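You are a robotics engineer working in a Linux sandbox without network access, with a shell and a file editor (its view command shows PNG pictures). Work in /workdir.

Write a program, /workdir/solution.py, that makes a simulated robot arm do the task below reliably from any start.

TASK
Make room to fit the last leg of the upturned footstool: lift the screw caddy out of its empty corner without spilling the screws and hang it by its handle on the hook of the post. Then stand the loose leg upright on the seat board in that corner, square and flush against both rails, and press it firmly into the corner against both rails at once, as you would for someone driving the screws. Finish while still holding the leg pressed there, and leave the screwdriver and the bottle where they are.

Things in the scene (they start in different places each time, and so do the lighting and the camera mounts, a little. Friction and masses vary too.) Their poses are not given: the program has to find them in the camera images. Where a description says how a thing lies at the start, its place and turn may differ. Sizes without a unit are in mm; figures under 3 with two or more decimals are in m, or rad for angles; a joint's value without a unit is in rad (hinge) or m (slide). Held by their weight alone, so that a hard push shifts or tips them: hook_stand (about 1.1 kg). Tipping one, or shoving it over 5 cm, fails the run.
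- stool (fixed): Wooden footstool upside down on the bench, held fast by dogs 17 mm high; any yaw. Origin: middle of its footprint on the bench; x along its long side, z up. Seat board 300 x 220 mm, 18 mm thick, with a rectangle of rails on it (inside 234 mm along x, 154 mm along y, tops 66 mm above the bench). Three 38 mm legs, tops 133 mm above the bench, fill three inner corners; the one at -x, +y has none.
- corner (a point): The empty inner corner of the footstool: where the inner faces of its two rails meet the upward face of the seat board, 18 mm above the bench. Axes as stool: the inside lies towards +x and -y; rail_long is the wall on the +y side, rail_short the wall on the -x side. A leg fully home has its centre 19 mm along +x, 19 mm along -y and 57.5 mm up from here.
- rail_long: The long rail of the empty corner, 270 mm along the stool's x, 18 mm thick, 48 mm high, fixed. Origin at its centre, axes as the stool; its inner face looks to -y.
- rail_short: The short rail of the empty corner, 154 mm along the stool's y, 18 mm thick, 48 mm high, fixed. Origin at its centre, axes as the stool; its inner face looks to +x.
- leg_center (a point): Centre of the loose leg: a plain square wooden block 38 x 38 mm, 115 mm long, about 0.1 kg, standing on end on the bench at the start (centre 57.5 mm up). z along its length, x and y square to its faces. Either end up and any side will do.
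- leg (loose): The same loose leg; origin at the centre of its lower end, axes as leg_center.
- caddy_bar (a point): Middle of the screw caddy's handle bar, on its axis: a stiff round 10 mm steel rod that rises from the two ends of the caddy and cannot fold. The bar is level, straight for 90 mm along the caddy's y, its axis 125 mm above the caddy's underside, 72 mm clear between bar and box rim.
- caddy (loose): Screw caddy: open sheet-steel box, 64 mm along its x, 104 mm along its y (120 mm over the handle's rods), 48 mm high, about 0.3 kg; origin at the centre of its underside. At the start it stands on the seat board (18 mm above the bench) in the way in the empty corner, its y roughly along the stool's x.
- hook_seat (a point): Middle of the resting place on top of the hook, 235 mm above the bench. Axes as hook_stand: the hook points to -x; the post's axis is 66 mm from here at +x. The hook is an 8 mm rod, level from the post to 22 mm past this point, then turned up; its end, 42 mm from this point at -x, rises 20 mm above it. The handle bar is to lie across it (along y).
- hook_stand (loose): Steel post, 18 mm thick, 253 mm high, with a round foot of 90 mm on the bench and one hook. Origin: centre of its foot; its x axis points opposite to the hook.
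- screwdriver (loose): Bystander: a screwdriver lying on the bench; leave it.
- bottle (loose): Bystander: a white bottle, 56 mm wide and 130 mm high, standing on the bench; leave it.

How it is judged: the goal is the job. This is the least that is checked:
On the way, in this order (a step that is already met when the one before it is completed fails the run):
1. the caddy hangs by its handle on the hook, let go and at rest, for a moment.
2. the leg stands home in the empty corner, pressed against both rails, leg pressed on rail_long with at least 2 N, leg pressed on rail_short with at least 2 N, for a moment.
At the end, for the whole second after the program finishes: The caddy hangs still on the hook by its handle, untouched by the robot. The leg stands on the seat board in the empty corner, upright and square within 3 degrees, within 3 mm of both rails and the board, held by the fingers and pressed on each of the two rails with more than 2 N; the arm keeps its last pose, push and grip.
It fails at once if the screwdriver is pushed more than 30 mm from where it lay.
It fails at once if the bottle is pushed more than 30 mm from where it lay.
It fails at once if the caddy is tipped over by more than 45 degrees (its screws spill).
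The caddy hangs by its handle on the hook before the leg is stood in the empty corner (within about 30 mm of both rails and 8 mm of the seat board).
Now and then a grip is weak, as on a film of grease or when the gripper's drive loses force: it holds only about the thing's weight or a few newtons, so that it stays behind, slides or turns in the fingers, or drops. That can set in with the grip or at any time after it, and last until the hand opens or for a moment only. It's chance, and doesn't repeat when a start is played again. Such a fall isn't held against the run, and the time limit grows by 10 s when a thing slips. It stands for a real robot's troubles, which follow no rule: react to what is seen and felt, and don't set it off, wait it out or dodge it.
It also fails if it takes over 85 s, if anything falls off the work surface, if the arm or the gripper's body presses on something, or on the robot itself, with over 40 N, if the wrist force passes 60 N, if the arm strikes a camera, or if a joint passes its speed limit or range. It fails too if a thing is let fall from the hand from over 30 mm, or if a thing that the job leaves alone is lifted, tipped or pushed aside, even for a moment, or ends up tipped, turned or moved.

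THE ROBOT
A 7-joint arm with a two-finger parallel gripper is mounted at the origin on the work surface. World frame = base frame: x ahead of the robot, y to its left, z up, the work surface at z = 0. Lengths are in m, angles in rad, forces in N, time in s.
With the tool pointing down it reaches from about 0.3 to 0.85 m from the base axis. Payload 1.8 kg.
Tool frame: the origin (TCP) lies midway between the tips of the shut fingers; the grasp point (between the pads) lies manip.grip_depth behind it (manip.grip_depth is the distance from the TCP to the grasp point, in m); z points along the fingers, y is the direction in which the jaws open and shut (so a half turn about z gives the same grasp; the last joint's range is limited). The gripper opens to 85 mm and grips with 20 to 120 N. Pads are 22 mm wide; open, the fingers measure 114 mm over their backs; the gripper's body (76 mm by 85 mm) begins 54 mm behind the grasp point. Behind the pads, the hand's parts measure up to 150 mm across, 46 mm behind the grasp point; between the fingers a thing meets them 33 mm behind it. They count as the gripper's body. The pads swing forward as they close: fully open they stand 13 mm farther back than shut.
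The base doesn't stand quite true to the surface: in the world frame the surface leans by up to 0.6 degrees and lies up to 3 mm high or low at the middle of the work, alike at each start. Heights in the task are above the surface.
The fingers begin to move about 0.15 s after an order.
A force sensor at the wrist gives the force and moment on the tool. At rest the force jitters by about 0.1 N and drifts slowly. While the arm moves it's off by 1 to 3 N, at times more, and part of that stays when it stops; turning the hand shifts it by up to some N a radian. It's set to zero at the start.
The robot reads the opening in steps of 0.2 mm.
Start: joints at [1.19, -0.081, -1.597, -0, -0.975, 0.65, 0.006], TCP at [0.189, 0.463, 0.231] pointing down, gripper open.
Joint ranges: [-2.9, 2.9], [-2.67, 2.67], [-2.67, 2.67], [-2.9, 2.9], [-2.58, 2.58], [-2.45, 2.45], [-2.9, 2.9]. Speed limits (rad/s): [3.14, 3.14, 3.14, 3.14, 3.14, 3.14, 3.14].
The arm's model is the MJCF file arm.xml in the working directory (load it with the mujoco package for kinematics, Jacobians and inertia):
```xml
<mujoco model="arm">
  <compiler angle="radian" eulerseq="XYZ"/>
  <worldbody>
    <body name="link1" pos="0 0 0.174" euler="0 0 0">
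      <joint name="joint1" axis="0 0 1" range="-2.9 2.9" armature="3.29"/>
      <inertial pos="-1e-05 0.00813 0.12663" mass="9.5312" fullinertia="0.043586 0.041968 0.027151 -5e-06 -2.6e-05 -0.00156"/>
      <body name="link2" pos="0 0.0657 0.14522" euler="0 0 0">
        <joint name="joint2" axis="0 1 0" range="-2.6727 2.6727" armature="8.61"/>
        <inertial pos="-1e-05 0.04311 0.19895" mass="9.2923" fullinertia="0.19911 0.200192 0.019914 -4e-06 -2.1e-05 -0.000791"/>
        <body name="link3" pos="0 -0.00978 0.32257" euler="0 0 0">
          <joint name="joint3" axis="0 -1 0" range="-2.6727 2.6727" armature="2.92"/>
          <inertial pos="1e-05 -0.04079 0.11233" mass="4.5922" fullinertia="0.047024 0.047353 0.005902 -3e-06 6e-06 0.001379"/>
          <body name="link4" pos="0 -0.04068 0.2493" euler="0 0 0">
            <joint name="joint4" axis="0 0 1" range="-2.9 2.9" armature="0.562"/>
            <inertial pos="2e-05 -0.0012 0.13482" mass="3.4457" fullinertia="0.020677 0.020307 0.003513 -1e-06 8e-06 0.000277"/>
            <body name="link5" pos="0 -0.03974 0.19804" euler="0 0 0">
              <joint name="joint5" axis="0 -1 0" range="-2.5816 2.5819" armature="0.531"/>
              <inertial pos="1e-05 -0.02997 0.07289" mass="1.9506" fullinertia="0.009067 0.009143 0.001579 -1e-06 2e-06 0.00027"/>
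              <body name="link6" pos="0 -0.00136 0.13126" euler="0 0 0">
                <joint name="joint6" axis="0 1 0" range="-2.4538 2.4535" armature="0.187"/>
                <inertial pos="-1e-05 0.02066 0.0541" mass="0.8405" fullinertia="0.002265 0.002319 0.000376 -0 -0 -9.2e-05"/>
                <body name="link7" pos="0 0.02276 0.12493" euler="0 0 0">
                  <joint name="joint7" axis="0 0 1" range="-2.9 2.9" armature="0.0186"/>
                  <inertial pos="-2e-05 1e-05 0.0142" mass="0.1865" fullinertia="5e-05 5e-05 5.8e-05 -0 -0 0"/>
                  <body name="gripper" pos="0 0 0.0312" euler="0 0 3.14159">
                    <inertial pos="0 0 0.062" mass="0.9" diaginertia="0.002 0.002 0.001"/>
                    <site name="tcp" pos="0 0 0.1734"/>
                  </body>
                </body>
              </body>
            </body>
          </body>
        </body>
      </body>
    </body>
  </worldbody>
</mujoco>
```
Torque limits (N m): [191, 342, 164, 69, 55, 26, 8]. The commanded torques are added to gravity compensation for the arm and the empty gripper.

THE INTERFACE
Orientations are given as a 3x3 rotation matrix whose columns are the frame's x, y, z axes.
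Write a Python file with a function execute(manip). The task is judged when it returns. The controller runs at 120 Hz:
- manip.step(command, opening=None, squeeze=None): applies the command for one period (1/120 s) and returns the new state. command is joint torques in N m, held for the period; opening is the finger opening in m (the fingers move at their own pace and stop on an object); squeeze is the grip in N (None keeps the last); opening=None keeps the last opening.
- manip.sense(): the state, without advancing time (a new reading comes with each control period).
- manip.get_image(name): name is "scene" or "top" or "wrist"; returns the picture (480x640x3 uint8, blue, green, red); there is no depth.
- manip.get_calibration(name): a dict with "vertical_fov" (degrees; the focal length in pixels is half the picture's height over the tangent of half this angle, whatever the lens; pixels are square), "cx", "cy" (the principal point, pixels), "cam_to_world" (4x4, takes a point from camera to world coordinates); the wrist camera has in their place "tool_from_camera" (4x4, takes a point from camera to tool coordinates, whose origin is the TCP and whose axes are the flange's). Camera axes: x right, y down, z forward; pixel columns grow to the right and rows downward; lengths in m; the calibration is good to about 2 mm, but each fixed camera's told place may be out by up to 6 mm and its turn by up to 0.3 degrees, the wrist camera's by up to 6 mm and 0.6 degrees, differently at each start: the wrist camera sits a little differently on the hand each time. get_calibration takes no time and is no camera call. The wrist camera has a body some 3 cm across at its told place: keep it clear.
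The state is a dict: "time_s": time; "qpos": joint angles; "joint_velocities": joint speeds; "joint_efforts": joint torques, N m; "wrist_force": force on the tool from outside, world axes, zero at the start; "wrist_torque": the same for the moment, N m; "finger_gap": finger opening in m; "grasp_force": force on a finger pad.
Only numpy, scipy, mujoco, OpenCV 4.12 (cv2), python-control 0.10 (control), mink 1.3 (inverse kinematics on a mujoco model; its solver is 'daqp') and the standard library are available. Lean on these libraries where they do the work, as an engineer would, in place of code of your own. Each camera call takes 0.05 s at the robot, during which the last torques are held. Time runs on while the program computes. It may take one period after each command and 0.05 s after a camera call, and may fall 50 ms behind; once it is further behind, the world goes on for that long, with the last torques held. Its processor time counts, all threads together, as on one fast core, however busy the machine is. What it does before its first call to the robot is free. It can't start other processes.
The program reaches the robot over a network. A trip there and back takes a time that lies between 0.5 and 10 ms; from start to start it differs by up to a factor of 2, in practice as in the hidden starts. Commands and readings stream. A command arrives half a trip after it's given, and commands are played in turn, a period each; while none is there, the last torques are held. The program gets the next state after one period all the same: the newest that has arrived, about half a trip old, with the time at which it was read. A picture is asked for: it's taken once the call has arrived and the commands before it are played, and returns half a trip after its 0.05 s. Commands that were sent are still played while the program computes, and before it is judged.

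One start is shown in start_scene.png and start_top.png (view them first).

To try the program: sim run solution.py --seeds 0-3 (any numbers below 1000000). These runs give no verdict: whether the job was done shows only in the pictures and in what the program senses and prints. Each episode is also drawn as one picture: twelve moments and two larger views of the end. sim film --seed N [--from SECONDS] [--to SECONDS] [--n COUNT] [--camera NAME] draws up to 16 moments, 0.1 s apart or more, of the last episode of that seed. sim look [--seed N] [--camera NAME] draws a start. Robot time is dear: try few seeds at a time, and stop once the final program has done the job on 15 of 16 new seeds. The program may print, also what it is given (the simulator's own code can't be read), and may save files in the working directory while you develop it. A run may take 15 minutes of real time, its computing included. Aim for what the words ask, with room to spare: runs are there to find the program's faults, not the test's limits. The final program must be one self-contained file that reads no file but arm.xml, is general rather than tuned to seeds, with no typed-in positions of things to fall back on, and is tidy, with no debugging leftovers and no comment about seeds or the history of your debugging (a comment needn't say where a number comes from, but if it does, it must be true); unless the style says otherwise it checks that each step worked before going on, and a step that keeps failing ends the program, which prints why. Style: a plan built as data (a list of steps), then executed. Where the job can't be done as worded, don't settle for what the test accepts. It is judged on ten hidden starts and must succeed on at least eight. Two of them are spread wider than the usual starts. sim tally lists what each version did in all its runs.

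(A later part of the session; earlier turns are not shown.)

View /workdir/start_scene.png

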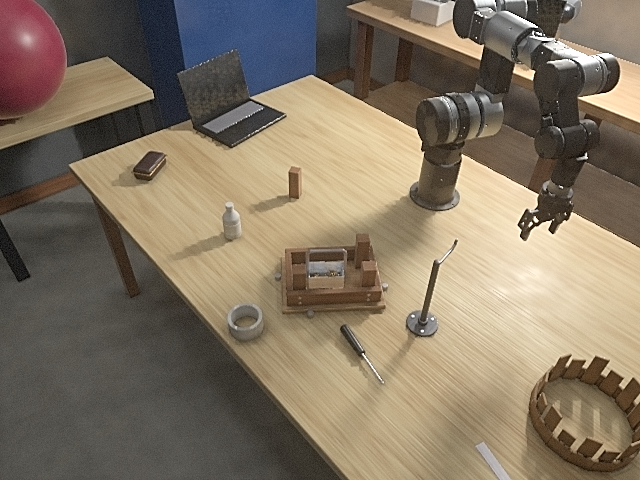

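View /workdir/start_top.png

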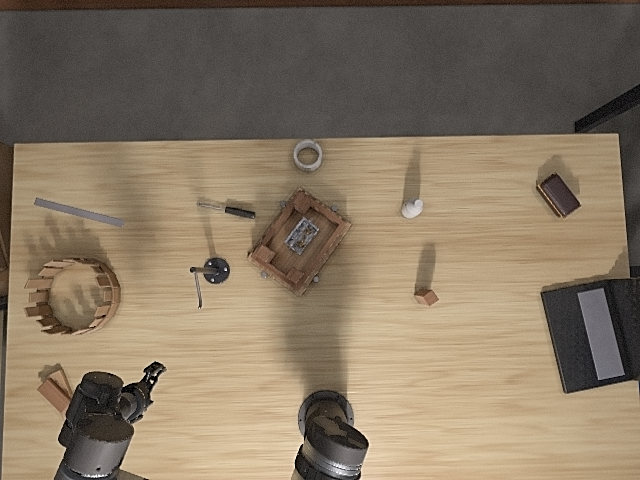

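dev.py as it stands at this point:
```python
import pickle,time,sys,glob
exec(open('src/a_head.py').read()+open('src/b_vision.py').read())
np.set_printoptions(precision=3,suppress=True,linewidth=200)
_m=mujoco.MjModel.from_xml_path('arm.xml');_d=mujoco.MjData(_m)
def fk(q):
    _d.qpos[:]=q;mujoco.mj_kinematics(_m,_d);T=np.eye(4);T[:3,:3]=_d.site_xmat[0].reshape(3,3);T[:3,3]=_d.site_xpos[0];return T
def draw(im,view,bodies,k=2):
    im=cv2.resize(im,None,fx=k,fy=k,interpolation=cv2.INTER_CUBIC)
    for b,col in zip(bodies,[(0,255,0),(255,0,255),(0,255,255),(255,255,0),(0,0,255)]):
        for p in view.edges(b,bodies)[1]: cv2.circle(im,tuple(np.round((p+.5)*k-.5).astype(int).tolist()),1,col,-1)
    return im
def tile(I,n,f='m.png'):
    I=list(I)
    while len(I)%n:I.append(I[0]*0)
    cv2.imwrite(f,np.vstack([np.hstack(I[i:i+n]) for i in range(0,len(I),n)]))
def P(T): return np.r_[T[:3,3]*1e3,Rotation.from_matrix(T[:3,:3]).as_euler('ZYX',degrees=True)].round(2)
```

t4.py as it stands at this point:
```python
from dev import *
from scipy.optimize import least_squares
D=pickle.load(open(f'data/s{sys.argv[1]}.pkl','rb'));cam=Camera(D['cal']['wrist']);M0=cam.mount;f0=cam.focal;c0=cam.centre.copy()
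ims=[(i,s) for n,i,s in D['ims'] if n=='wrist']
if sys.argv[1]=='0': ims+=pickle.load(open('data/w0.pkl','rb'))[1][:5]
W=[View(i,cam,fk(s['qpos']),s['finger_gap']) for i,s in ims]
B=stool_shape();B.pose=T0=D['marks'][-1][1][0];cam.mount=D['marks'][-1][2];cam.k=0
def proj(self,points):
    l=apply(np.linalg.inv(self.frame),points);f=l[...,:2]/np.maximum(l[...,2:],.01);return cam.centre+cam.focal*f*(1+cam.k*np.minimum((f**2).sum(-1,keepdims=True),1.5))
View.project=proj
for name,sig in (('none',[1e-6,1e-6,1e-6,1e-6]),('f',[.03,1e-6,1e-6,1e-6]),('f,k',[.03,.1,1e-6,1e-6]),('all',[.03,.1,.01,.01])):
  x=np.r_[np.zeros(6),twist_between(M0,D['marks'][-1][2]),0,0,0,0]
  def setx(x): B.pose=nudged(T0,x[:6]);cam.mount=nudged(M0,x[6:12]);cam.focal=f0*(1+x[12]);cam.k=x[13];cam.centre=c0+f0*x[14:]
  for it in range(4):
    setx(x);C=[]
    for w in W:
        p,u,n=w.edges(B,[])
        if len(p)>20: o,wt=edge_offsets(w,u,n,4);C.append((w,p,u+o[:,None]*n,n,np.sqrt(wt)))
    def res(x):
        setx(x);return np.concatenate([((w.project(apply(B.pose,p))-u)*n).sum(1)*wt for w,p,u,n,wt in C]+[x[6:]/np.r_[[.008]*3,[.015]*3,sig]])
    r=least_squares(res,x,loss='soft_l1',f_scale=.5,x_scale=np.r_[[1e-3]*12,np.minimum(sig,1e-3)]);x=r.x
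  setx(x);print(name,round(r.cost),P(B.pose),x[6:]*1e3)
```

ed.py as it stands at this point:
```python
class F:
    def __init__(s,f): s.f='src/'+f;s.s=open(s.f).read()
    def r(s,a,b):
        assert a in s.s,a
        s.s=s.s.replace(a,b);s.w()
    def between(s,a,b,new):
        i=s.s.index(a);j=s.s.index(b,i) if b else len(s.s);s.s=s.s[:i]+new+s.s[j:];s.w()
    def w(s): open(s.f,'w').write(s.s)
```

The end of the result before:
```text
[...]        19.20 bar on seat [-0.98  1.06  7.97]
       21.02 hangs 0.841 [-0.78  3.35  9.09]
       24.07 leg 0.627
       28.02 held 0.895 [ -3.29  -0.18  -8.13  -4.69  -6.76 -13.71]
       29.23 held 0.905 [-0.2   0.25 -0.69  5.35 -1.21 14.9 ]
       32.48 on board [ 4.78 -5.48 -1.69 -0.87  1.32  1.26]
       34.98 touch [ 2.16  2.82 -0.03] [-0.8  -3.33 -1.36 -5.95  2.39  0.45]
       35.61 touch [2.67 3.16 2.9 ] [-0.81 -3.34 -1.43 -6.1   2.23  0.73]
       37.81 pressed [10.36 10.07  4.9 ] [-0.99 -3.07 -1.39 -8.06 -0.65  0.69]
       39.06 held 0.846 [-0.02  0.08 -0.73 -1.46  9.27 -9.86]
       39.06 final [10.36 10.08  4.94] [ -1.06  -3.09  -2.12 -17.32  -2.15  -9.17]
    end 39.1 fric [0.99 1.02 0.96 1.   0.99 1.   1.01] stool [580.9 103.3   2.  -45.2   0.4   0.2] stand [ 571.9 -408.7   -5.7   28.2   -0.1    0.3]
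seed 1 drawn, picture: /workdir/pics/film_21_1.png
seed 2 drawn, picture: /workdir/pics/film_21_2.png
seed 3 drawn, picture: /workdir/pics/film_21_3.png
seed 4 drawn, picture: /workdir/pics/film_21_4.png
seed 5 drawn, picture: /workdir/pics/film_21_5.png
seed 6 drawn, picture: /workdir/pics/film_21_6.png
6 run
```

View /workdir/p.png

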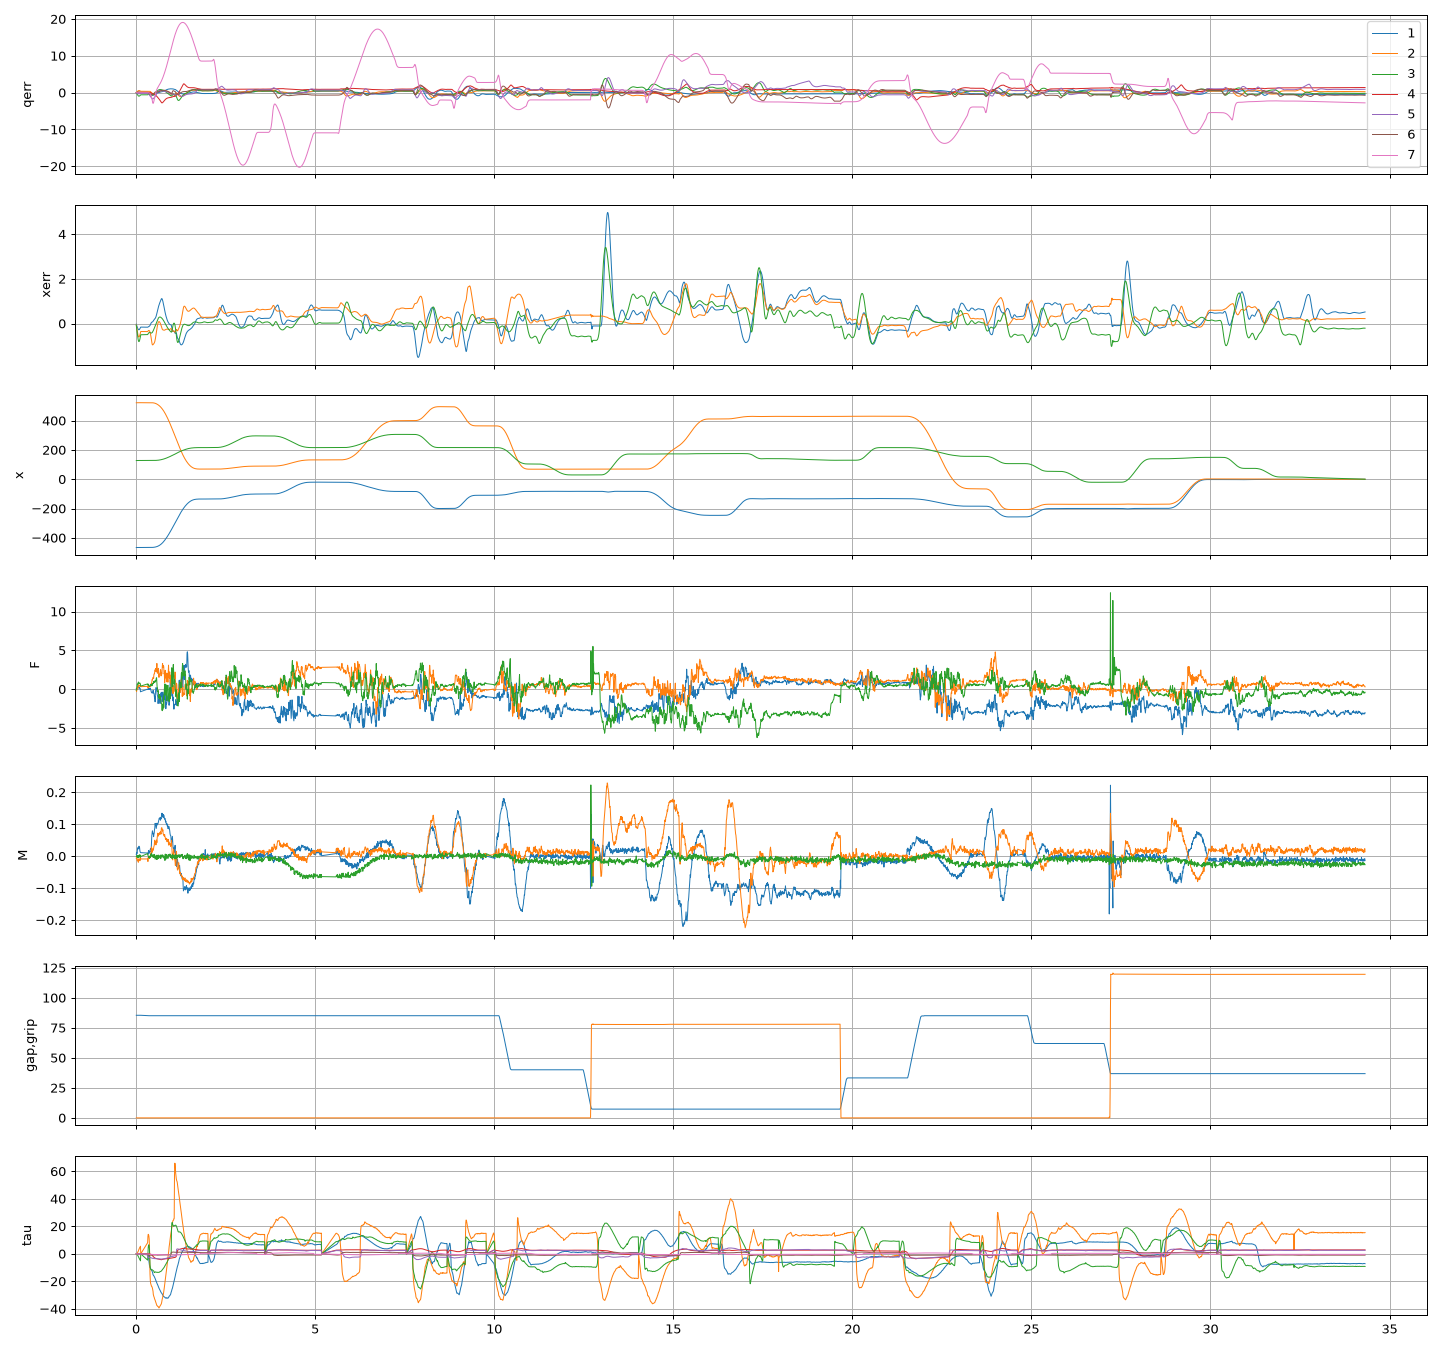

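```bash
cd /workdir; cat > ov.py <<'E'
from dev import *
# ov.py seed mark-indices
D=pickle.load(open(f'data/s{sys.argv[1]}.pkl','rb'));out=[]
for k in sys.argv[2:]:
    n,poses,mount,*f=D['marks'][int(k)];name,im,s=D['ims'][n-1];cam=Camera(D['cal'][name])
    B=[stool_shape(),caddy_shape(),stand_shape(),leg_shape()]
    for b,p in zip(B,poses):b.pose=p
    if name=='wrist':
        cam.mount=mount
        if f: cam.focal,cam.centre=f
    out.append(draw(im,View(im,cam,fk(s['qpos']),s['finger_gap']) if name=='wrist' else View(im,cam),B,1.5))
tile(out,2)
E
python ov.py 2 0 3 4 7 9 15
python - <<'E'
import pickle,numpy as np
for s in range(1,7):
    L=pickle.load(open(f'/workdir/data/s{s}.pkl','rb'))['log'];F=np.linalg.norm(L['wrist_force'],axis=1);k=np.argsort(-F)[:4];print(s,F[k].round(1),L['time_s'][k].round(2))
E
```

View /workdir/m.png

```text
1 [12.7 11.6  6.7  6.7] [27.21 27.28 13.08 15.77]
2 [15.3 15.2 15.2 15.2] [37.73 37.72 37.74 37.75]
3 [15.2 15.1 15.1 15.1] [39.92 39.86 39.88 39.87]
4 [15.5 15.3 15.2 15.2] [26.17 38.51 38.53 38.48]
5 [15.2 13.   6.1  6. ] [26.83 26.76  1.01  0.99]
6 [19.3 16.1 15.4 15.3] [26.62 26.71 36.9  37.02]
```

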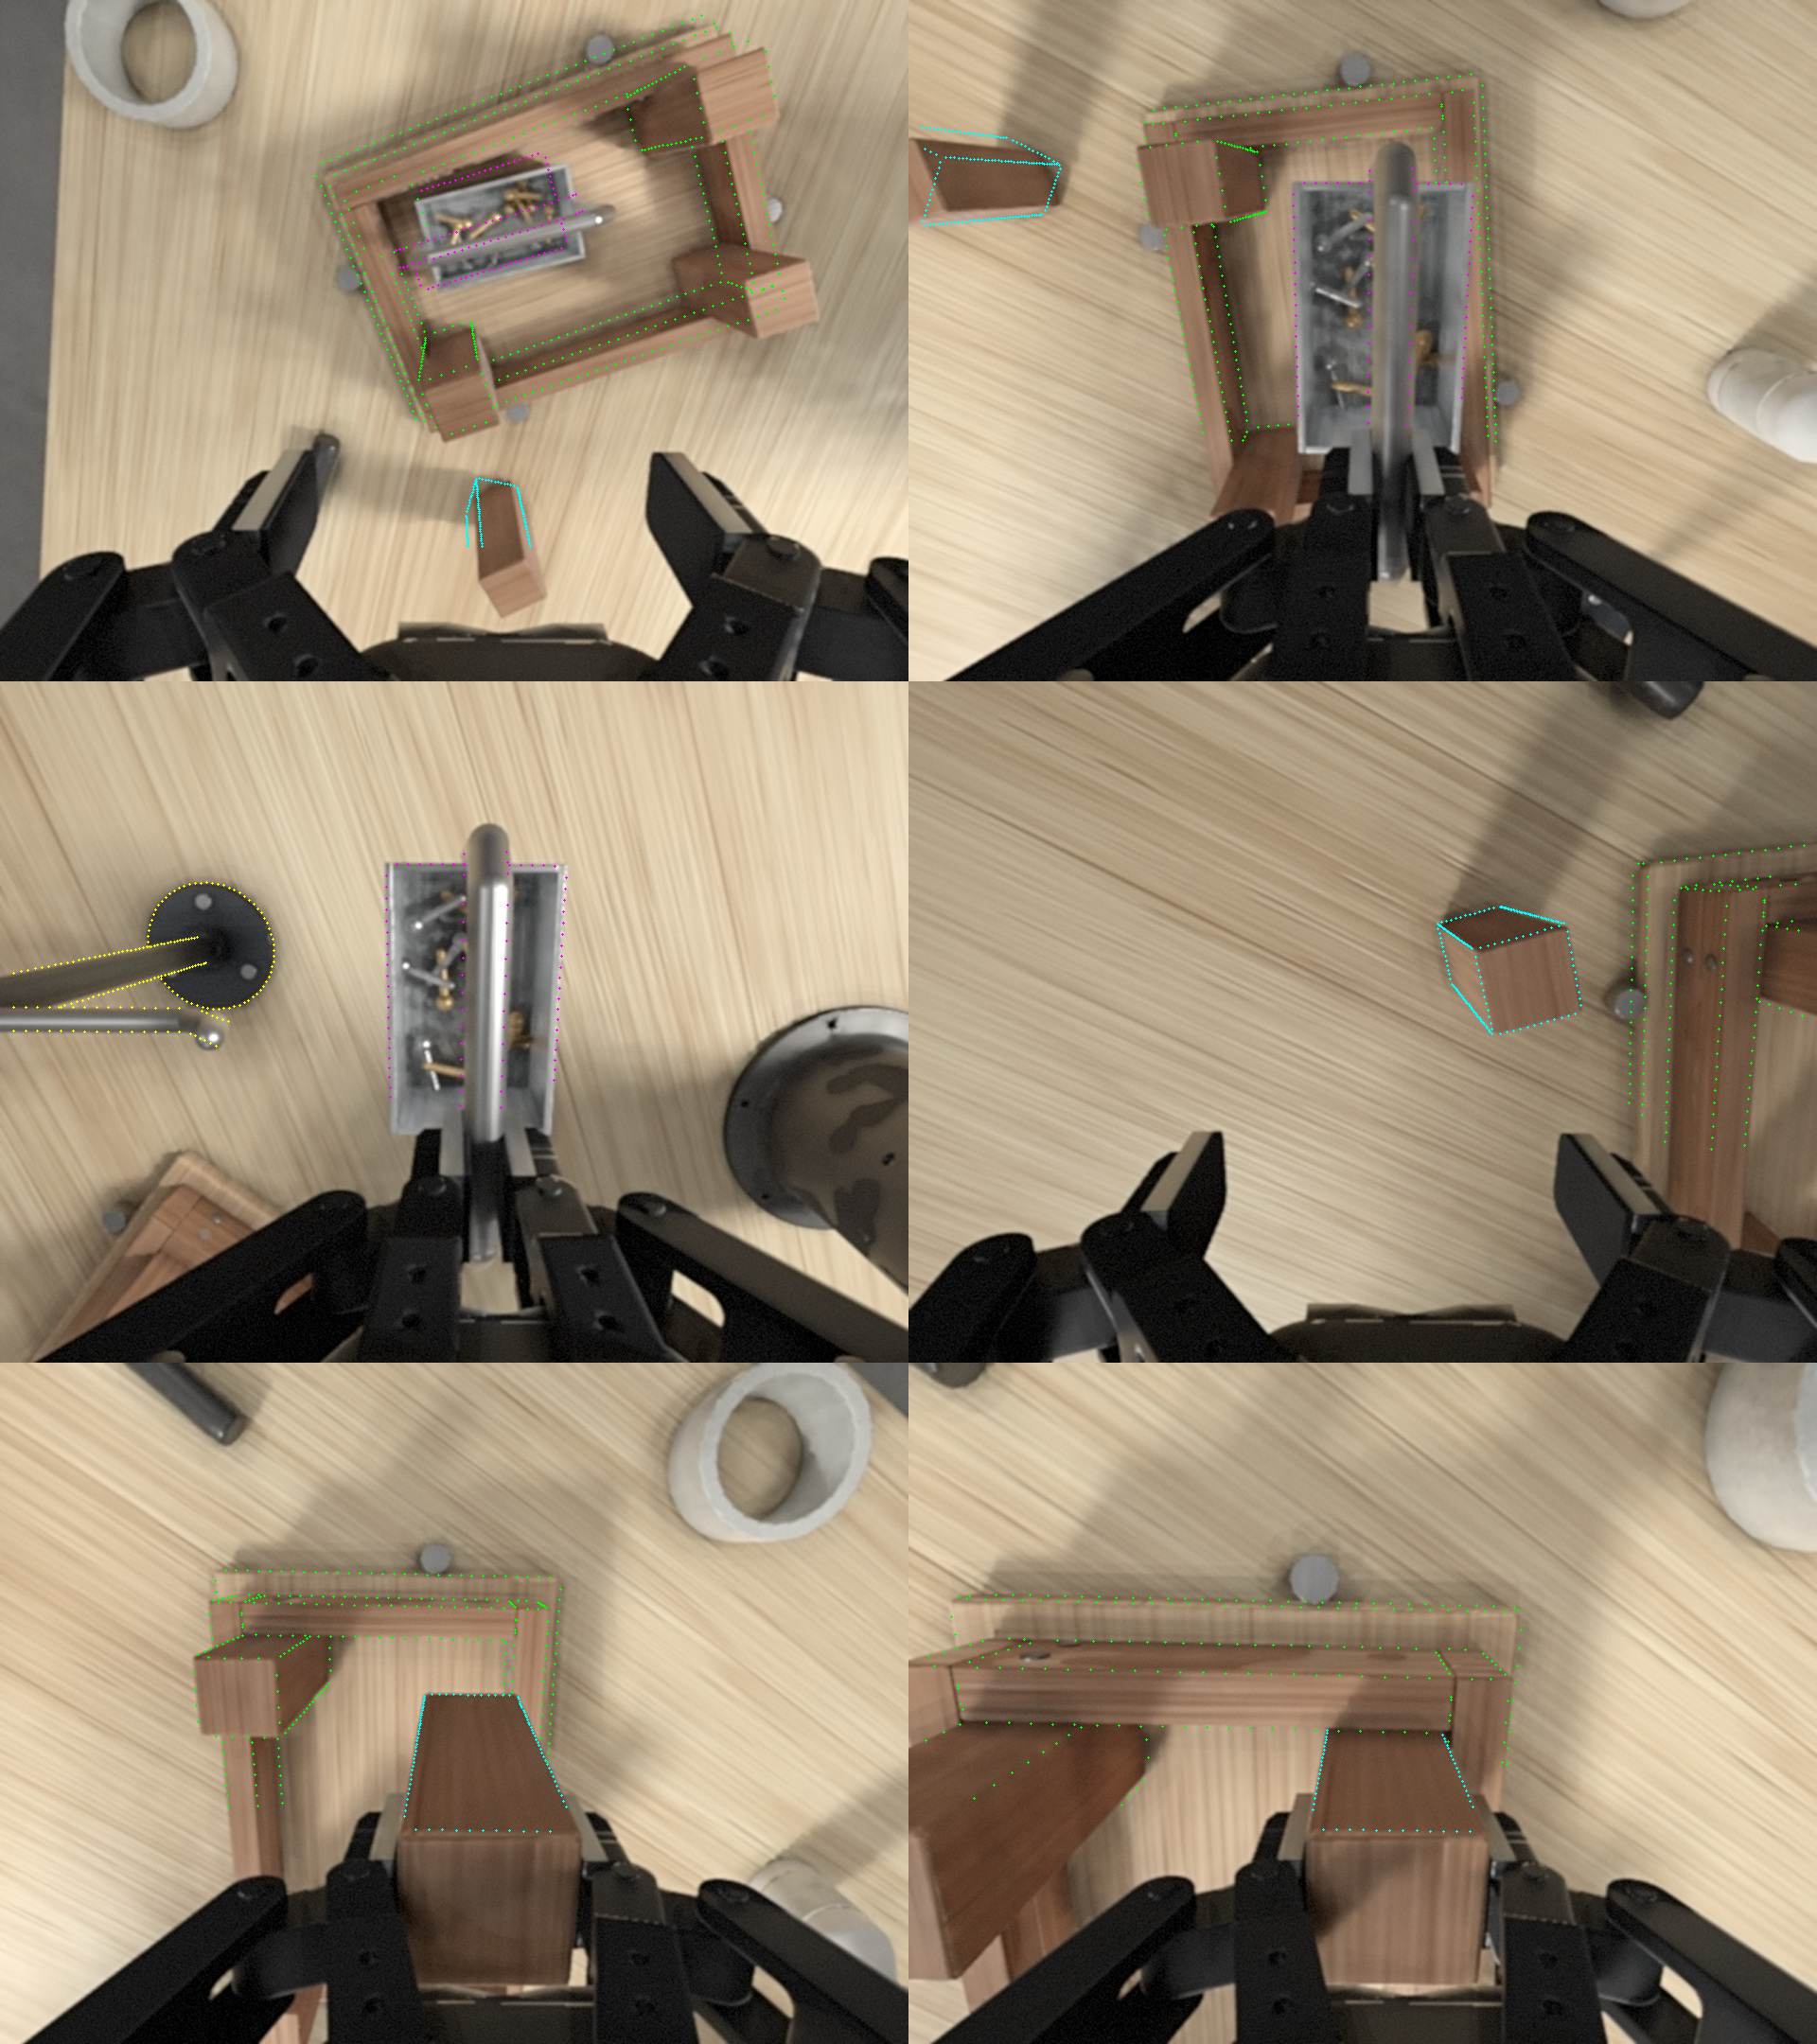

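```bash
cd /workdir; cat > t4.py <<'E'
from dev import *
from scipy.optimize import least_squares
from multiprocessing import Pool
cv2.setNumThreads(1)
def proj(self,points):
    cam=self.camera;l=apply(np.linalg.inv(self.frame),points);f=l[...,:2]/np.maximum(l[...,2:],.01);return cam.centre+cam.focal*f*(1+cam.k*np.minimum((f**2).sum(-1,keepdims=True),1.5))
View.project=proj
def run(a):
  seed,gam,mode=a
  D=pickle.load(open(f'data/s{seed}.pkl','rb'));cam=Camera(D['cal']['wrist']);M0=cam.mount;f0=cam.focal;c0=cam.centre.copy()
  ims=[(i,s) for n,i,s in D['ims'] if n=='wrist'][:13]
  W=[View(i,cam,fk(s['qpos']),s['finger_gap']) for i,s in ims]
  if gam:
    for w,(i,s) in zip(W,ims):
      I=cv2.GaussianBlur((i.astype(np.float32)/128)**gam/gam,(0,0),.7);b,g,r=cv2.split(I);w.colour=cv2.merge([g,2*(r-g),b-r])
  B=stool_shape();T0=D['marks'][-1][1][0]
  sig=np.r_[[.03,.1,.01,.01] if 'i' in mode else [1e-6]*4,[.005 if 'j' in mode else 1e-6]*5]
  x=np.r_[np.zeros(6),twist_between(M0,D['marks'][-1][2]),np.zeros(9)]
  def setx(x):
    B.pose=nudged(T0,x[:6]);cam.mount=nudged(M0,x[6:12]);cam.focal=f0*(1+x[12]);cam.k=x[13];cam.centre=c0+f0*x[14:16]
    for w,(i,s) in zip(W,ims): w.carrier=fk(s['qpos']+np.r_[0,x[16:],0])
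  for it in range(5):
    setx(x);C=[]
    for w in W:
        p,u,n=w.edges(B,[])
        if len(p)>20: o,wt=edge_offsets(w,u,n,6 if it<2 else 3);C.append((w,p,u+o[:,None]*n,n,np.sqrt(wt)))
    def res(x):
        setx(x);return np.concatenate([((w.project(apply(B.pose,p))-u)*n).sum(1)*wt for w,p,u,n,wt in C]+[x[6:]/np.r_[[.003]*3,[.008]*3,sig]/5]*25)
    r=least_squares(res,x,loss='soft_l1',f_scale=.5,x_scale=np.r_[[1e-3]*12,np.minimum(sig,1e-3)],max_nfev=12);x=r.x
  setx(x);return f"{a} {np.mean(abs(r.fun[:-375])):.3f} {P(B.pose)[[0,1,2,3]]} {(x[6:12]*1e3).round(1)} {(x[12:16]*1e3).round(1)} {(x[16:]*1e3).round(1)}"
with Pool(4) as p:
  for r in p.map(run,[(s,g,m) for g,m in ((0,'i'),(1,''),(1,'i'),(2.2,'i'),(1,'ij')) for s in range(7)]):print(r)
E
OMP_NUM_THREADS=1 python t4.py
```

```text
(0, 0, 'i') 0.756 [ 583.    -59.21   -4.95 -173.97] [-2.9 -3.4 -0.9  0.9  1.3  6.1] [14.6  5.2 -5.   3.6] [-0.  0. -0.  0. -0.]
(1, 0, 'i') 0.814 [577.78  17.53   4.23 161.44] [ 4.5  0.1  0.2 13.4  1.4  5.2] [-9.5  1.5  3.2 -8.2] [-0.  0. -0.  0. -0.]
(2, 0, 'i') 0.805 [ 557.74   34.28   -2.89 -146.8 ] [ 0.4 -4.4 -1.   2.1 -7.1 -4.5] [ 5.5  4.1  0.5 -1.6] [-0.  0.  0.  0. -0.]
(3, 0, 'i') 0.781 [580.72 -64.59  -0.63  29.62] [-0.7 -1.1  0.4  1.   1.8  1.6] [ 6.1 -3.7 -0.4 -1.7] [-0.  0. -0.  0. -0.]
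(4, 0, 'i') 0.729 [ 586.64  -67.16   -7.21 -150.76] [-0.1 -0.6  1.   1.5 -1.9  5.9] [ 2.5 -2.2 -0.9 -3.4] [-0. -0.  0. -0.  0.]
(5, 0, 'i') 0.775 [543.47  92.17  -0.59 -77.05] [-1.   4.4  2.3  5.1 -0.3 -3.4] [-6.4  0.2  4.2 -6.2] [-0.  0. -0.  0. -0.]
(6, 0, 'i') 0.797 [581.03 103.25   4.95 -45.05] [-3.2  2.1  1.8 12.3  8.1  1.9] [-6.   5.   5.6 -6.2] [-0.  0. -0. -0. -0.]
(0, 1, '') 0.628 [ 582.86  -59.2     0.84 -174.02] [-3.2 -2.6 -0.4  2.4  7.   6.4] [ 0.  0. -0.  0.] [-0.  0. -0.  0. -0.]
(1, 1, '') 0.745 [577.5   17.21   3.23 161.34] [ 3.9  1.1 -2.5  8.5 -0.3  6.1] [-0.  0.  0. -0.] [-0.  0. -0.  0. -0.]
(2, 1, '') 0.683 [ 557.41   34.17   -0.49 -146.77] [-0.2 -3.7 -1.   0.9 -5.8 -5.2] [-0.  0. -0. -0.] [-0.  0. -0.  0. -0.]
(3, 1, '') 0.735 [580.51 -64.41   0.95  29.65] [-0.5 -0.2  0.2  0.4  1.7  0.4] [-0. -0. -0. -0.] [ 0. -0. -0. -0.  0.]
(4, 1, '') 0.690 [ 586.34  -67.18   -6.71 -150.72] [ 0.6 -0.1  1.  -0.9 -2.4  4. ] [ 0. -0. -0. -0.] [ 0. -0. -0. -0.  0.]
(5, 1, '') 0.658 [543.25  92.03  -3.56 -77.04] [-1.4  4.8  2.1  1.6 -2.6 -4.9] [-0. -0. -0. -0.] [-0.  0. -0.  0. -0.]
(6, 1, '') 0.792 [581.06 102.97   3.75 -45.09] [-3.3  1.7  0.6  6.4  2.9  2.1] [-0. -0.  0. -0.] [ 0.  0. -0.  0. -0.]
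(0, 1, 'i') 0.614 [ 582.91  -59.21   -2.35 -174.  ] [-3.3 -3.4 -0.8  0.5  3.4  6.1] [ 8.5  2.3 -4.   1.8] [-0.  0. -0.  0. -0.]
(1, 1, 'i') 0.724 [577.47  17.49   5.79 161.46] [ 5.   0.5 -1.1 14.2  1.8  4.6] [-9.1 -2.5  5.2 -9.6] [-0.  0. -0.  0. -0.]
(2, 1, 'i') 0.679 [ 557.36   34.15    0.65 -146.74] [-0.8 -3.8 -1.4  5.  -6.8 -5.2] [-2.8  2.7 -2.4 -5.4] [-0.  0. -0.  0. -0.]
(3, 1, 'i') 0.738 [580.54 -64.34   5.73  29.59] [-0.3  0.5  0.2 15.2 -1.5  1.1] [-10.8   3.9  -3.1 -16.6] [ 0. -0. -0. -0.  0.]
(4, 1, 'i') 0.686 [ 586.36  -67.19   -6.28 -150.7 ] [-0.1 -0.1  0.6  1.6 -3.5  4.2] [ 1.3 -3.4 -2.8 -3. ] [ 0. -0. -0. -0.  0.]
(5, 1, 'i') 0.647 [543.22  92.1    0.55 -77.03] [-1.7  4.8  2.6  7.  -1.5 -4.4] [-9.5 -5.   0.7 -8.4] [-0.  0. -0.  0. -0.]
(6, 1, 'i') 0.768 [581.05 102.89   7.86 -45.1 ] [-2.5  2.   1.4 11.7  8.5  2.4] [-10.4  -2.9   7.7  -7.4] [ 0. -0. -0. -0.  0.]
(0, 2.2, 'i') 0.658 [ 582.78  -59.18    2.43 -174.01] [-4.3 -2.6 -1.4  4.7  7.7  6.6] [-0.2 -5.4 -2.2 -3.8] [-0.  0. -0.  0. -0.]
(1, 2.2, 'i') 0.751 [577.41  17.73   9.19 161.48] [ 5.   0.2 -1.6 16.  -0.5  4.1] [-17.6  -1.8   2.7 -14.8] [-0.  0. -0.  0. -0.]
(2, 2.2, 'i') 0.685 [ 557.14   34.06    2.08 -146.71] [-1.7 -3.7 -1.9  7.1 -7.1 -5.6] [-5.5  2.5 -5.3 -8.4] [-0.  0. -0.  0. -0.]
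(3, 2.2, 'i') 0.736 [580.39 -64.2    6.06  29.58] [-0.8  1.2 -0.4 19.4 -2.9  1.5] [-11.4   7.5  -5.9 -19.4] [ 0. -0. -0. -0.  0.]
(4, 2.2, 'i') 0.721 [ 586.15  -67.15   -4.67 -150.69] [ 0.2  0.8  1.3  3.7 -5.8  3.8] [-4.9 -4.9 -4.1 -3.7] [-0.  0. -0.  0. -0.]
(5, 2.2, 'i') 0.621 [543.04  92.29   0.74 -77.02] [-2.   5.1  2.6  9.  -2.9 -5. ] [ -9.9  -8.   -1.7 -10.2] [-0.  0. -0.  0. -0.]
(6, 2.2, 'i') 0.798 [580.92 102.75  10.15 -45.16] [-2.1  1.8  1.6 10.4  7.   3.6] [-16.9  -6.6   7.4  -8.3] [ 0. -0. -0. -0.  0.]
(0, 1, 'ij') 0.601 [ 584.04  -59.53    0.22 -174.  ] [-3.  -3.2 -0.8 -0.8  4.   5.6] [ 6.7 -0.4 -2.5  3.1] [-2.3  1.9 -0.4 -1.7 -0.9]
(1, 1, 'ij') 0.712 [580.03  17.15  12.34 161.45] [ 3.7  0.9 -0.5 10.4 -0.4  4.5] [-9.4 -6.7 -0.1 -4. ] [-14.2  -0.2  -0.6  -1.7   1. ]
(2, 1, 'ij') 0.673 [ 558.33   34.64    4.93 -146.72] [-0.7 -2.9 -1.5  4.6 -7.3 -5.9] [-3.5 -0.1 -2.7 -3.2] [-5.1  2.7  0.6 -2.6  0.6]
(3, 1, 'ij') 0.728 [578.31 -66.16  -0.17  29.42] [-0.4 -0.3  0.1 18.  -2.3  3.5] [ -6.3   4.4  -4.  -20.5] [ 5.5 -2.8 -2.9 -0.6 -2.8]
(4, 1, 'ij') 0.688 [ 586.18  -68.36   -5.7  -150.83] [ 0.8  0.   0.8  2.7 -5.4  5. ] [-0.3 -3.  -2.4 -4. ] [-1.4 -1.1 -1.7 -0.8 -1.2]
(5, 1, 'ij') 0.636 [544.92  90.02   4.8  -77.21] [-0.7  6.1  1.9  8.5 -8.5 -3. ] [ -8.8 -11.5  -3.9  -7.4] [-4.3  2.5 -3.6  0.5  3.3]
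(6, 1, 'ij') 0.754 [579.62 101.97   6.96 -45.2 ] [-2.4  2.3  1.6 13.6  8.9  3.9] [-11.2   2.    8.7  -8.5] [ 3.3  2.9 -0.9 -4.7 -1.5]
```

```bash
cd /workdir; cat > t5.py <<'E'
from dev import *
for seed in (1,3,6):
  D=pickle.load(open(f'data/s{seed}.pkl','rb'));cam=Camera(D['cal']['wrist']);M0=cam.mount;L=D['log']
  ims=[(i,s) for n,i,s in D['ims'] if n=='wrist'][:13]
  W=[View(i,cam,fk(s['qpos']),s['finger_gap']) for i,s in ims]
  for w,(i,s) in zip(W,ims):
      I=cv2.GaussianBlur((i.astype(np.float32)/128),(0,0),.7);b,g,r=cv2.split(I);w.colour=cv2.merge([g,2*(r-g),b-r])
  B=stool_shape();B.pose=D['marks'][-1][1][0];sp=[.01,.01,.003,.006,.006,.1]
  print(seed,fit(B,W,[],sp,True,(12,10,8,6,4,3,3,3)),P(B.pose));T=B.pose
  iv=np.cumsum(L['joint_velocities'][:,6])/120-L['qpos'][:,6]
  for w,(i,s) in zip(W,ims):
    B.pose=T;f=fit(B,[w],[],[.01,.01,.01,1e-5,1e-5,.1]);print(len(w.edges(B,[])[0]),round(f,2),(P(B.pose)-P(T))[:4],s['qpos'].round(2),iv[np.searchsorted(L['time_s'],s['time_s'])].round(4))
E
python t5.py
```

```text
1 0.49423794810861704 [577.5   17.12   1.81 161.33  -0.23  -0.38]
463 0.58 [ 0.11 -0.16 -0.89  0.04] [ 0.01 -0.03 -1.38 -0.   -1.05  0.74 -1.44] 0.0459
562 0.53 [ 0.12 -0.06 -1.05  0.09] [ 0.05  0.09 -1.12 -0.   -1.01  0.92  0.02] -0.0066
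522 0.5 [-0.65 -0.01 -1.27  0.03] [ 0.11  0.3  -1.06 -0.   -0.89  0.9   1.48] -0.0593
342 0.46 [-0.19 -1.49 -2.45  0.42] [ 0.54  0.4  -0.78 -0.   -0.82  1.14 -0.08] -0.0032
83 0.42 [-0.43  4.77  6.31  0.27] [ 0.77  0.27 -1.09 -0.   -0.91  0.87  0.16] -0.0118
258 0.52 [ 0.37 -0.12  1.54 -0.03] [ 0.51  0.26 -1.11 -0.   -0.91  0.87 -0.1 ] -0.0022
409 0.45 [ 0.44 -0.08 -4.12  0.25] [ 0.01  0.12 -1.33  0.   -0.97  0.72  0.2 ] -0.0131
0 0.0 [0. 0. 0. 0.] [ 0.7   0.01 -1.43  0.01 -1.01  0.68 -1.04] 0.0315
12 0.27 [-1.58 -4.67  2.04 -3.49] [ 0.6   0.28 -1.08  0.02 -0.89  0.86 -1.13] 0.0347
377 0.47 [-0.2   0.37  0.71 -0.19] [-0.26 -0.11 -1.57 -0.   -1.06  0.62  0.22] -0.0137
88 0.55 [ 2.28 -6.77  7.53 -0.44] [-0.6  -0.11 -1.68 -0.   -1.04  0.54 -0.12] -0.0015
189 0.62 [-0.95  4.74 -8.   -0.14] [-0.48 -0.04 -1.54  0.01 -1.02  0.61 -0.56] 0.0142
241 0.52 [-0.16  1.47 -3.87 -0.22] [-0.1   0.36 -1.12  0.02 -0.86  0.81  0.24] -0.0144
3 0.5684371659060522 [580.41 -64.39   1.02  29.66   0.06   0.19]
476 0.63 [-0.08  0.02  0.23 -0.04] [-0.14 -0.   -1.36 -0.   -1.04  0.75 -1.44] 0.0458
551 0.58 [-0.19  0.45 -1.04  0.  ] [-0.1   0.11 -1.1  -0.   -1.    0.93  0.02] -0.0065
472 0.64 [-0.03  0.06 -0.33  0.08] [-0.04  0.33 -1.03 -0.   -0.88  0.91  1.48] -0.0592
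450 0.57 [ 0.15 -0.27  0.81  0.06] [-0.51  0.35 -0.84 -0.   -0.85  1.1   0.07] -0.0086
192 0.53 [-0.82 -2.81  3.53  0.03] [-0.77  0.27 -1.1  -0.   -0.91  0.87 -0.18] 0.0006
342 0.54 [-0.04  0.34 -1.4   0.09] [-0.51  0.24 -1.12 -0.   -0.92  0.86  0.08] -0.0089
420 0.47 [ 0.33 -0.23 -0.58  0.09] [-0.08  0.12 -1.33 -0.   -0.97  0.73 -0.06] -0.0038
0 0.0 [0. 0. 0. 0.] [-0.81  0.11 -1.34  0.01 -0.97  0.72  0.51] -0.0245
32 0.43 [ 0.51 -0.54 -2.58 -0.41] [-0.65  0.26 -1.11  0.01 -0.9   0.84  0.67] -0.0302
111 0.35 [-0.76 -2.45 -4.17 -0.31] [ 0.41  0.43 -1.03  0.   -0.82  0.87 -0.15] -0.0008
0 0.0 [0. 0. 0. 0.] [ 0.64  0.43 -1.12  0.   -0.82  0.78  0.1 ] -0.0095
0 0.0 [0. 0. 0. 0.] [ 0.54  0.49 -0.99  0.01 -0.79  0.88 -0.56] 0.014
283 0.59 [-0.14 -0.19 -0.08 -0.13] [-0.11 -0.11 -1.6  -0.02 -1.06  0.6  -0.62] 0.0163
6 0.6145440090963173 [581.03 103.04   3.3  -45.09   0.27   0.32]
530 0.62 [ 0.06  0.   -0.71  0.28] [ 0.15  0.03 -1.33 -0.   -1.02  0.76 -1.44] 0.0459
506 0.62 [-0.02 -0.09  0.57  0.  ] [ 0.19  0.15 -1.07 -0.   -0.98  0.95  0.02] -0.0066
431 0.64 [-0.01 -0.06 -0.05 -0.07] [ 0.25  0.36 -0.99 -0.   -0.86  0.93  1.48] -0.0592
194 0.69 [-0.01 -6.57  9.7  -0.12] [-0.54  0.41 -0.78 -0.   -0.81  1.14  0.07] -0.0086
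0 0.0 [0. 0. 0. 0.] [-0.8   0.34 -1.02 -0.   -0.87  0.92 -0.18] 0.0006
97 0.62 [-0.35 -4.61  6.64  0.02] [-0.55  0.31 -1.05 -0.   -0.89  0.9   0.07] -0.0086
370 0.6 [ 0.15  0.05 -0.44 -0.19] [ 0.28  0.17 -1.28  0.01 -0.95  0.75  1.11] -0.0457
0 0.0 [0. 0. 0. 0.] [-0.87  0.26 -1.2   0.01 -0.9   0.77  0.21] -0.0135
0 0.0 [0. 0. 0. 0.] [-0.7   0.37 -0.98  0.01 -0.86  0.94  0.38] -0.0196
298 0.59 [-0.16  0.01  0.75  0.06] [ 0.28  0.47 -0.97  0.   -0.8   0.9  -0.14] -0.0007
179 0.57 [-1.38 -1.56 -3.67  0.11] [ 0.51  0.47 -1.06  0.   -0.8   0.81  0.09] -0.0092
134 0.33 [-1.11  5.86  5.77 -0.42] [ 0.41  0.52 -0.95  0.01 -0.77  0.9  -0.33] 0.0059
279 0.61 [ 0.22  0.02 -0.24  0.03] [ 0.35  0.19 -1.29  0.01 -0.93  0.73 -0.45] 0.0104
```

```bash
cd /workdir; python - <<'E'
from ed import F
f=F('b_vision.py')
f.r('''        blue, green, red = cv2.split(cv2.log(cv2.GaussianBlur(image.astype(np.float32), (0, 0), 0.7) + 5))
        self.colour = cv2.merge([green, 4 * (red - green), 2 * (blue - red)])
''','''        # Brightness, redness and blueness: as logarithms to tell materials apart, plain to place edges.
        image = cv2.GaussianBlur(image.astype(np.float32), (0, 0), 0.7) + 5
        mix = np.array([[0, 1, 0], [0, -4, 4], [2, 0, -2]], float)
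        self.colour, self.plain = cv2.transform(cv2.log(image), mix), cv2.transform(image, mix)
''')
f.r('''    profile = sum(sample(view.colour, lines + k * along) for k in (-2, 0, 2)) / 3
''','''    profile = sum(sample(view.plain, lines + k * along) for k in (-2, 0, 2))
    mean = profile.mean(1, keepdims=True)
    profile[..., 1:] -= profile[..., :1] * mean[..., 1:] / mean[..., :1]
    profile /= mean[..., :1]
''')
f.r("middle = centre + half * sum(faces)","middle = centre + (half - self.bevel) * sum(faces)")
f.r("    spacing: float = 0.004\n","    spacing: float = 0.004                      # of the points along its edges\n    bevel: float = 0.0                          # how far the boxes' edges seem set in\n")
f.r("spacing=0.007)","spacing=0.007, bevel=WOOD_BEVEL)");f.r("spacing=0.003)","spacing=0.003, bevel=WOOD_BEVEL)")
f.r("-- shapes\n\n","-- shapes\n\nWOOD_BEVEL = 0.0003\n\n\n")
E
cat > t6.py <<'E'
import dev
from dev import *
for bev in (0,.0003,.0006):
 dev.WOOD_BEVEL=bev;print(bev)
 for seed in range(7):
  D=pickle.load(open(f'data/s{seed}.pkl','rb'));cam=Camera(D['cal']['wrist']);M0=cam.mount;C0=cam.certainty;f0=cam.focal;L=D['log']
  ims=[(i,s) for n,i,s in D['ims'] if n=='wrist']
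  W=[View(i,cam,fk(s['qpos']),s['finger_gap']) for i,s in ims]
  S=Survey(*[View(i,Camera(D['cal'][n])) for n,i,s in D['ims'][:2]])
  B=stool_shape();B.pose=S.stool()[0];C=caddy_shape();C.pose=S.caddy(B.pose[:3,3],.1,.018)[0];sp=[.01,.01,.003,.006,.006,.1]
  locate(B,W[:3],[C],turns(B.pose,(-4,0,4,176,180,184)),sp,.02);B.pose=pose((*B.pose[:2,3],0),yaw_of(B.pose))
  f=fit(B,W[:3],[C],sp,True,(12,10,8,8,6,6,5,5,4,4,3,3,3));T=B.pose;M=cam.mount;fo=cam.focal
  G=leg_shape();G.pose=D['marks'][7][1][3];x,y,_=apply(np.linalg.inv(T),G.pose[:3,3]);G.pose=G0=T@pose((x,y,.0575),yaw_of(G.pose)-yaw_of(T))
  g=fit(G,W[9:11],[B],(.01,.01,.003,.004,.004,.1));dz=twist_between(G0,G.pose)[2]*1e3
  k=np.argmax(L['grasp_force']>110)+20;H=np.linalg.solve(fk(L['qpos'][k]),G.pose);G.pose=W[11].carrier@H;h=fit(G,W[11:12],[B],(.004,.004,.004,.04,.04,.04));mv=(np.linalg.solve(W[11].carrier,G.pose)-H)[:3,3]*1e3
  cam.certainty=C0;f2=fit(B,W[:13],[C],sp,True,(6,5,4,4,3,3,3))
  print(seed,'%.2f %.2f'%(f,f2),(P(T)-P(B.pose)),(twist_between(cam.mount,M)*1e3).round(1),'%.3f %.3f'%(fo/f0,cam.focal/f0),'leg %.2f %.1f %.2f'%(g,dz,h),mv.round(1),(H[:3,3]*1e3).round(1))
E
python t6.py
```

```text
0
0 0.87 0.84 [-0.1  -0.04  1.27  0.28  0.27  0.17] [ 0.8  0.6  0.9 -0.2 -0.9 -5.3] 1.005 1.011 leg 0.74 -1.1 0.90 [-1.7  1.   3.6] [-0.7  0.5 16.3]
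1 0.67 0.67 [-0.02 -0.11 -1.38  0.5   0.23  0.14] [-1.7  0.3 -1.1 -0.2  4.5 -7.9] 0.996 0.991 leg 0.68 -1.3 0.87 [-4.   0.3  7.8] [-0.4  0.3 18.7]
2 0.76 0.75 [ 0.05 -0.21 -0.3   0.24 -0.04  0.21] [ 0.5 -0.7 -0.9 -2.3 -0.6 -4.4] 1.005 1.003 leg 0.78 0.8 0.90 [-1.6  1.5  4.7] [-0.6 -0.6 16.6]
3 0.78 0.76 [-0.11  0.05 -0.03  0.11  0.17  0.  ] [ 1.9 -0.8 -1.  -2.1 -3.8 -2.9] 1.006 1.004 leg 0.70 2.2 0.89 [-0.4  2.6  2.4] [ 0.  -0.8 17. ]
4 0.73 0.73 [-0.01 -0.27  0.94  0.12 -0.06  0.23] [ 1.3 -1.   0.1 -3.3 -2.7 -2.5] 0.998 1.001 leg 0.78 -4.4 0.90 [-0.9  1.9  3.6] [-0.5 -0.5 16.5]
5 0.78 0.75 [0.08 0.12 0.49 0.16 0.03 0.09] [ 0.6  0.7  0.7  0.7 -1.  -3.1] 0.991 0.995 leg 0.57 -0.9 0.85 [-2.7  0.3  4.5] [-1.1 -0.1 16.8]
6 0.80 0.76 [-0.02  0.04  0.2  -0.07  0.07 -0.1 ] [-0.9 -0.2  0.1 -0.4  1.7  2.3] 0.991 0.992 leg 0.61 0.5 0.89 [-3.1 -0.1  7.4] [-0.1 -0.9 17.1]
0.0003
0 0.88 0.86 [ 0.11 -0.03  0.69  0.26  0.29  0.11] [ 1.   0.5  0.3  0.3 -0.8 -4.9] 1.006 1.007 leg 0.78 -0.5 0.54 [ 0.1 -0.   0. ] [ 0.2  0.2 15.7]
1 0.68 0.74 [-0.1  -0.02  0.51  0.28  0.1   0.38] [-2.   3.2  1.3  6.7  5.2 -3.6] 0.981 0.984 leg 0.79 -2.8 0.41 [-0.1 -0.  -0. ] [-1.9 -0.  18. ]
2 0.69 0.74 [ 0.73 -2.17  0.2  -1.02  0.03  0.45] [-0.8  0.3  1.2  0.6  1.4 21.6] 1.004 1.006 leg 0.67 0.2 0.52 [-1.3 -0.  -0.7] [ 1.  -0.2 18.1]
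3 0.81 0.80 [-0.07 -0.05  0.17 -0.17  0.28 -0.03] [ 2.1 -0.7 -1.5 -1.3 -5.   1.4] 1.002 1.000 leg 0.83 1.9 0.51 [-0.3  0.  -0.2] [ 0.7 -0.2 15.5]
4 0.79 0.77 [ 0.22 -0.14 -0.72 -0.25 -0.04  0.14] [ 2.  -1.4 -1.6 -1.8 -5.1  4.1] 1.005 0.999 leg 0.82 -2.2 0.46 [-0.1  0.  -0. ] [ 0.2  0.3 14.8]
5 0.83 0.81 [0.11 0.07 0.04 0.14 0.01 0.14] [ 0.5  0.5  0.2  0.8 -0.9 -2.3] 0.994 0.994 leg 0.89 -0.2 0.38 [-0.2 -0.  -0.1] [-0.7 -0.2 16.6]
6 0.80 0.78 [-0.04 -0.12 -0.55  0.07 -0.02  0.17] [-0.7  0.6 -0.6  2.   1.7 -0.6] 0.997 0.992 leg 0.77 1.0 0.55 [-0.9 -0.  -0.5] [-0.7  0.  17.1]
0.0006
0 0.00 0.00 [0. 0. 0. 0. 0. 0.] [ 0.  0. -0. -0. -0. -0.] 1.000 1.000 leg 0.00 0.0 0.00 [ 0. -0.  0.] [-0.7  0.3 18.2]
1 0.00 0.00 [0. 0. 0. 0. 0. 0.] [ 0. -0.  0. -0.  0. -0.] 1.000 1.000 leg 0.00 0.0 0.00 [-0.  0.  0.] [-0.  -1.1 16. ]
2 0.00 0.00 [0. 0. 0. 0. 0. 0.] [ 0. -0.  0.  0.  0. -0.] 1.000 1.000 leg 0.00 0.0 0.00 [-0. -0.  0.] [-0.3 -0.8 17.9]
3 0.00 0.00 [0. 0. 0. 0. 0. 0.] [ 0.  0. -0.  0. -0. -0.] 1.000 1.000 leg 0.00 0.0 0.00 [ 0. -0. -0.] [-0.  -0.8 19. ]
4 0.00 0.00 [0. 0. 0. 0. 0. 0.] [-0. -0.  0. -0.  0. -0.] 1.000 1.000 leg 0.00 0.0 0.00 [ 0. -0.  0.] [-0.5 -0.7  9.8]
5 0.00 0.00 [0. 0. 0. 0. 0. 0.] [ 0. -0.  0.  0. -0.  0.] 1.000 1.000 leg 0.00 0.0 0.00 [ 0. -0. -0.] [-0.7 -0.2 18.3]
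6 0.00 0.00 [0. 0. 0. 0. 0. 0.] [ 0. -0.  0. -0.  0. -0.] 1.000 1.000 leg 0.00 0.0 0.00 [ 0. -0.  0.] [-0.3 -0.9 21.4]
```

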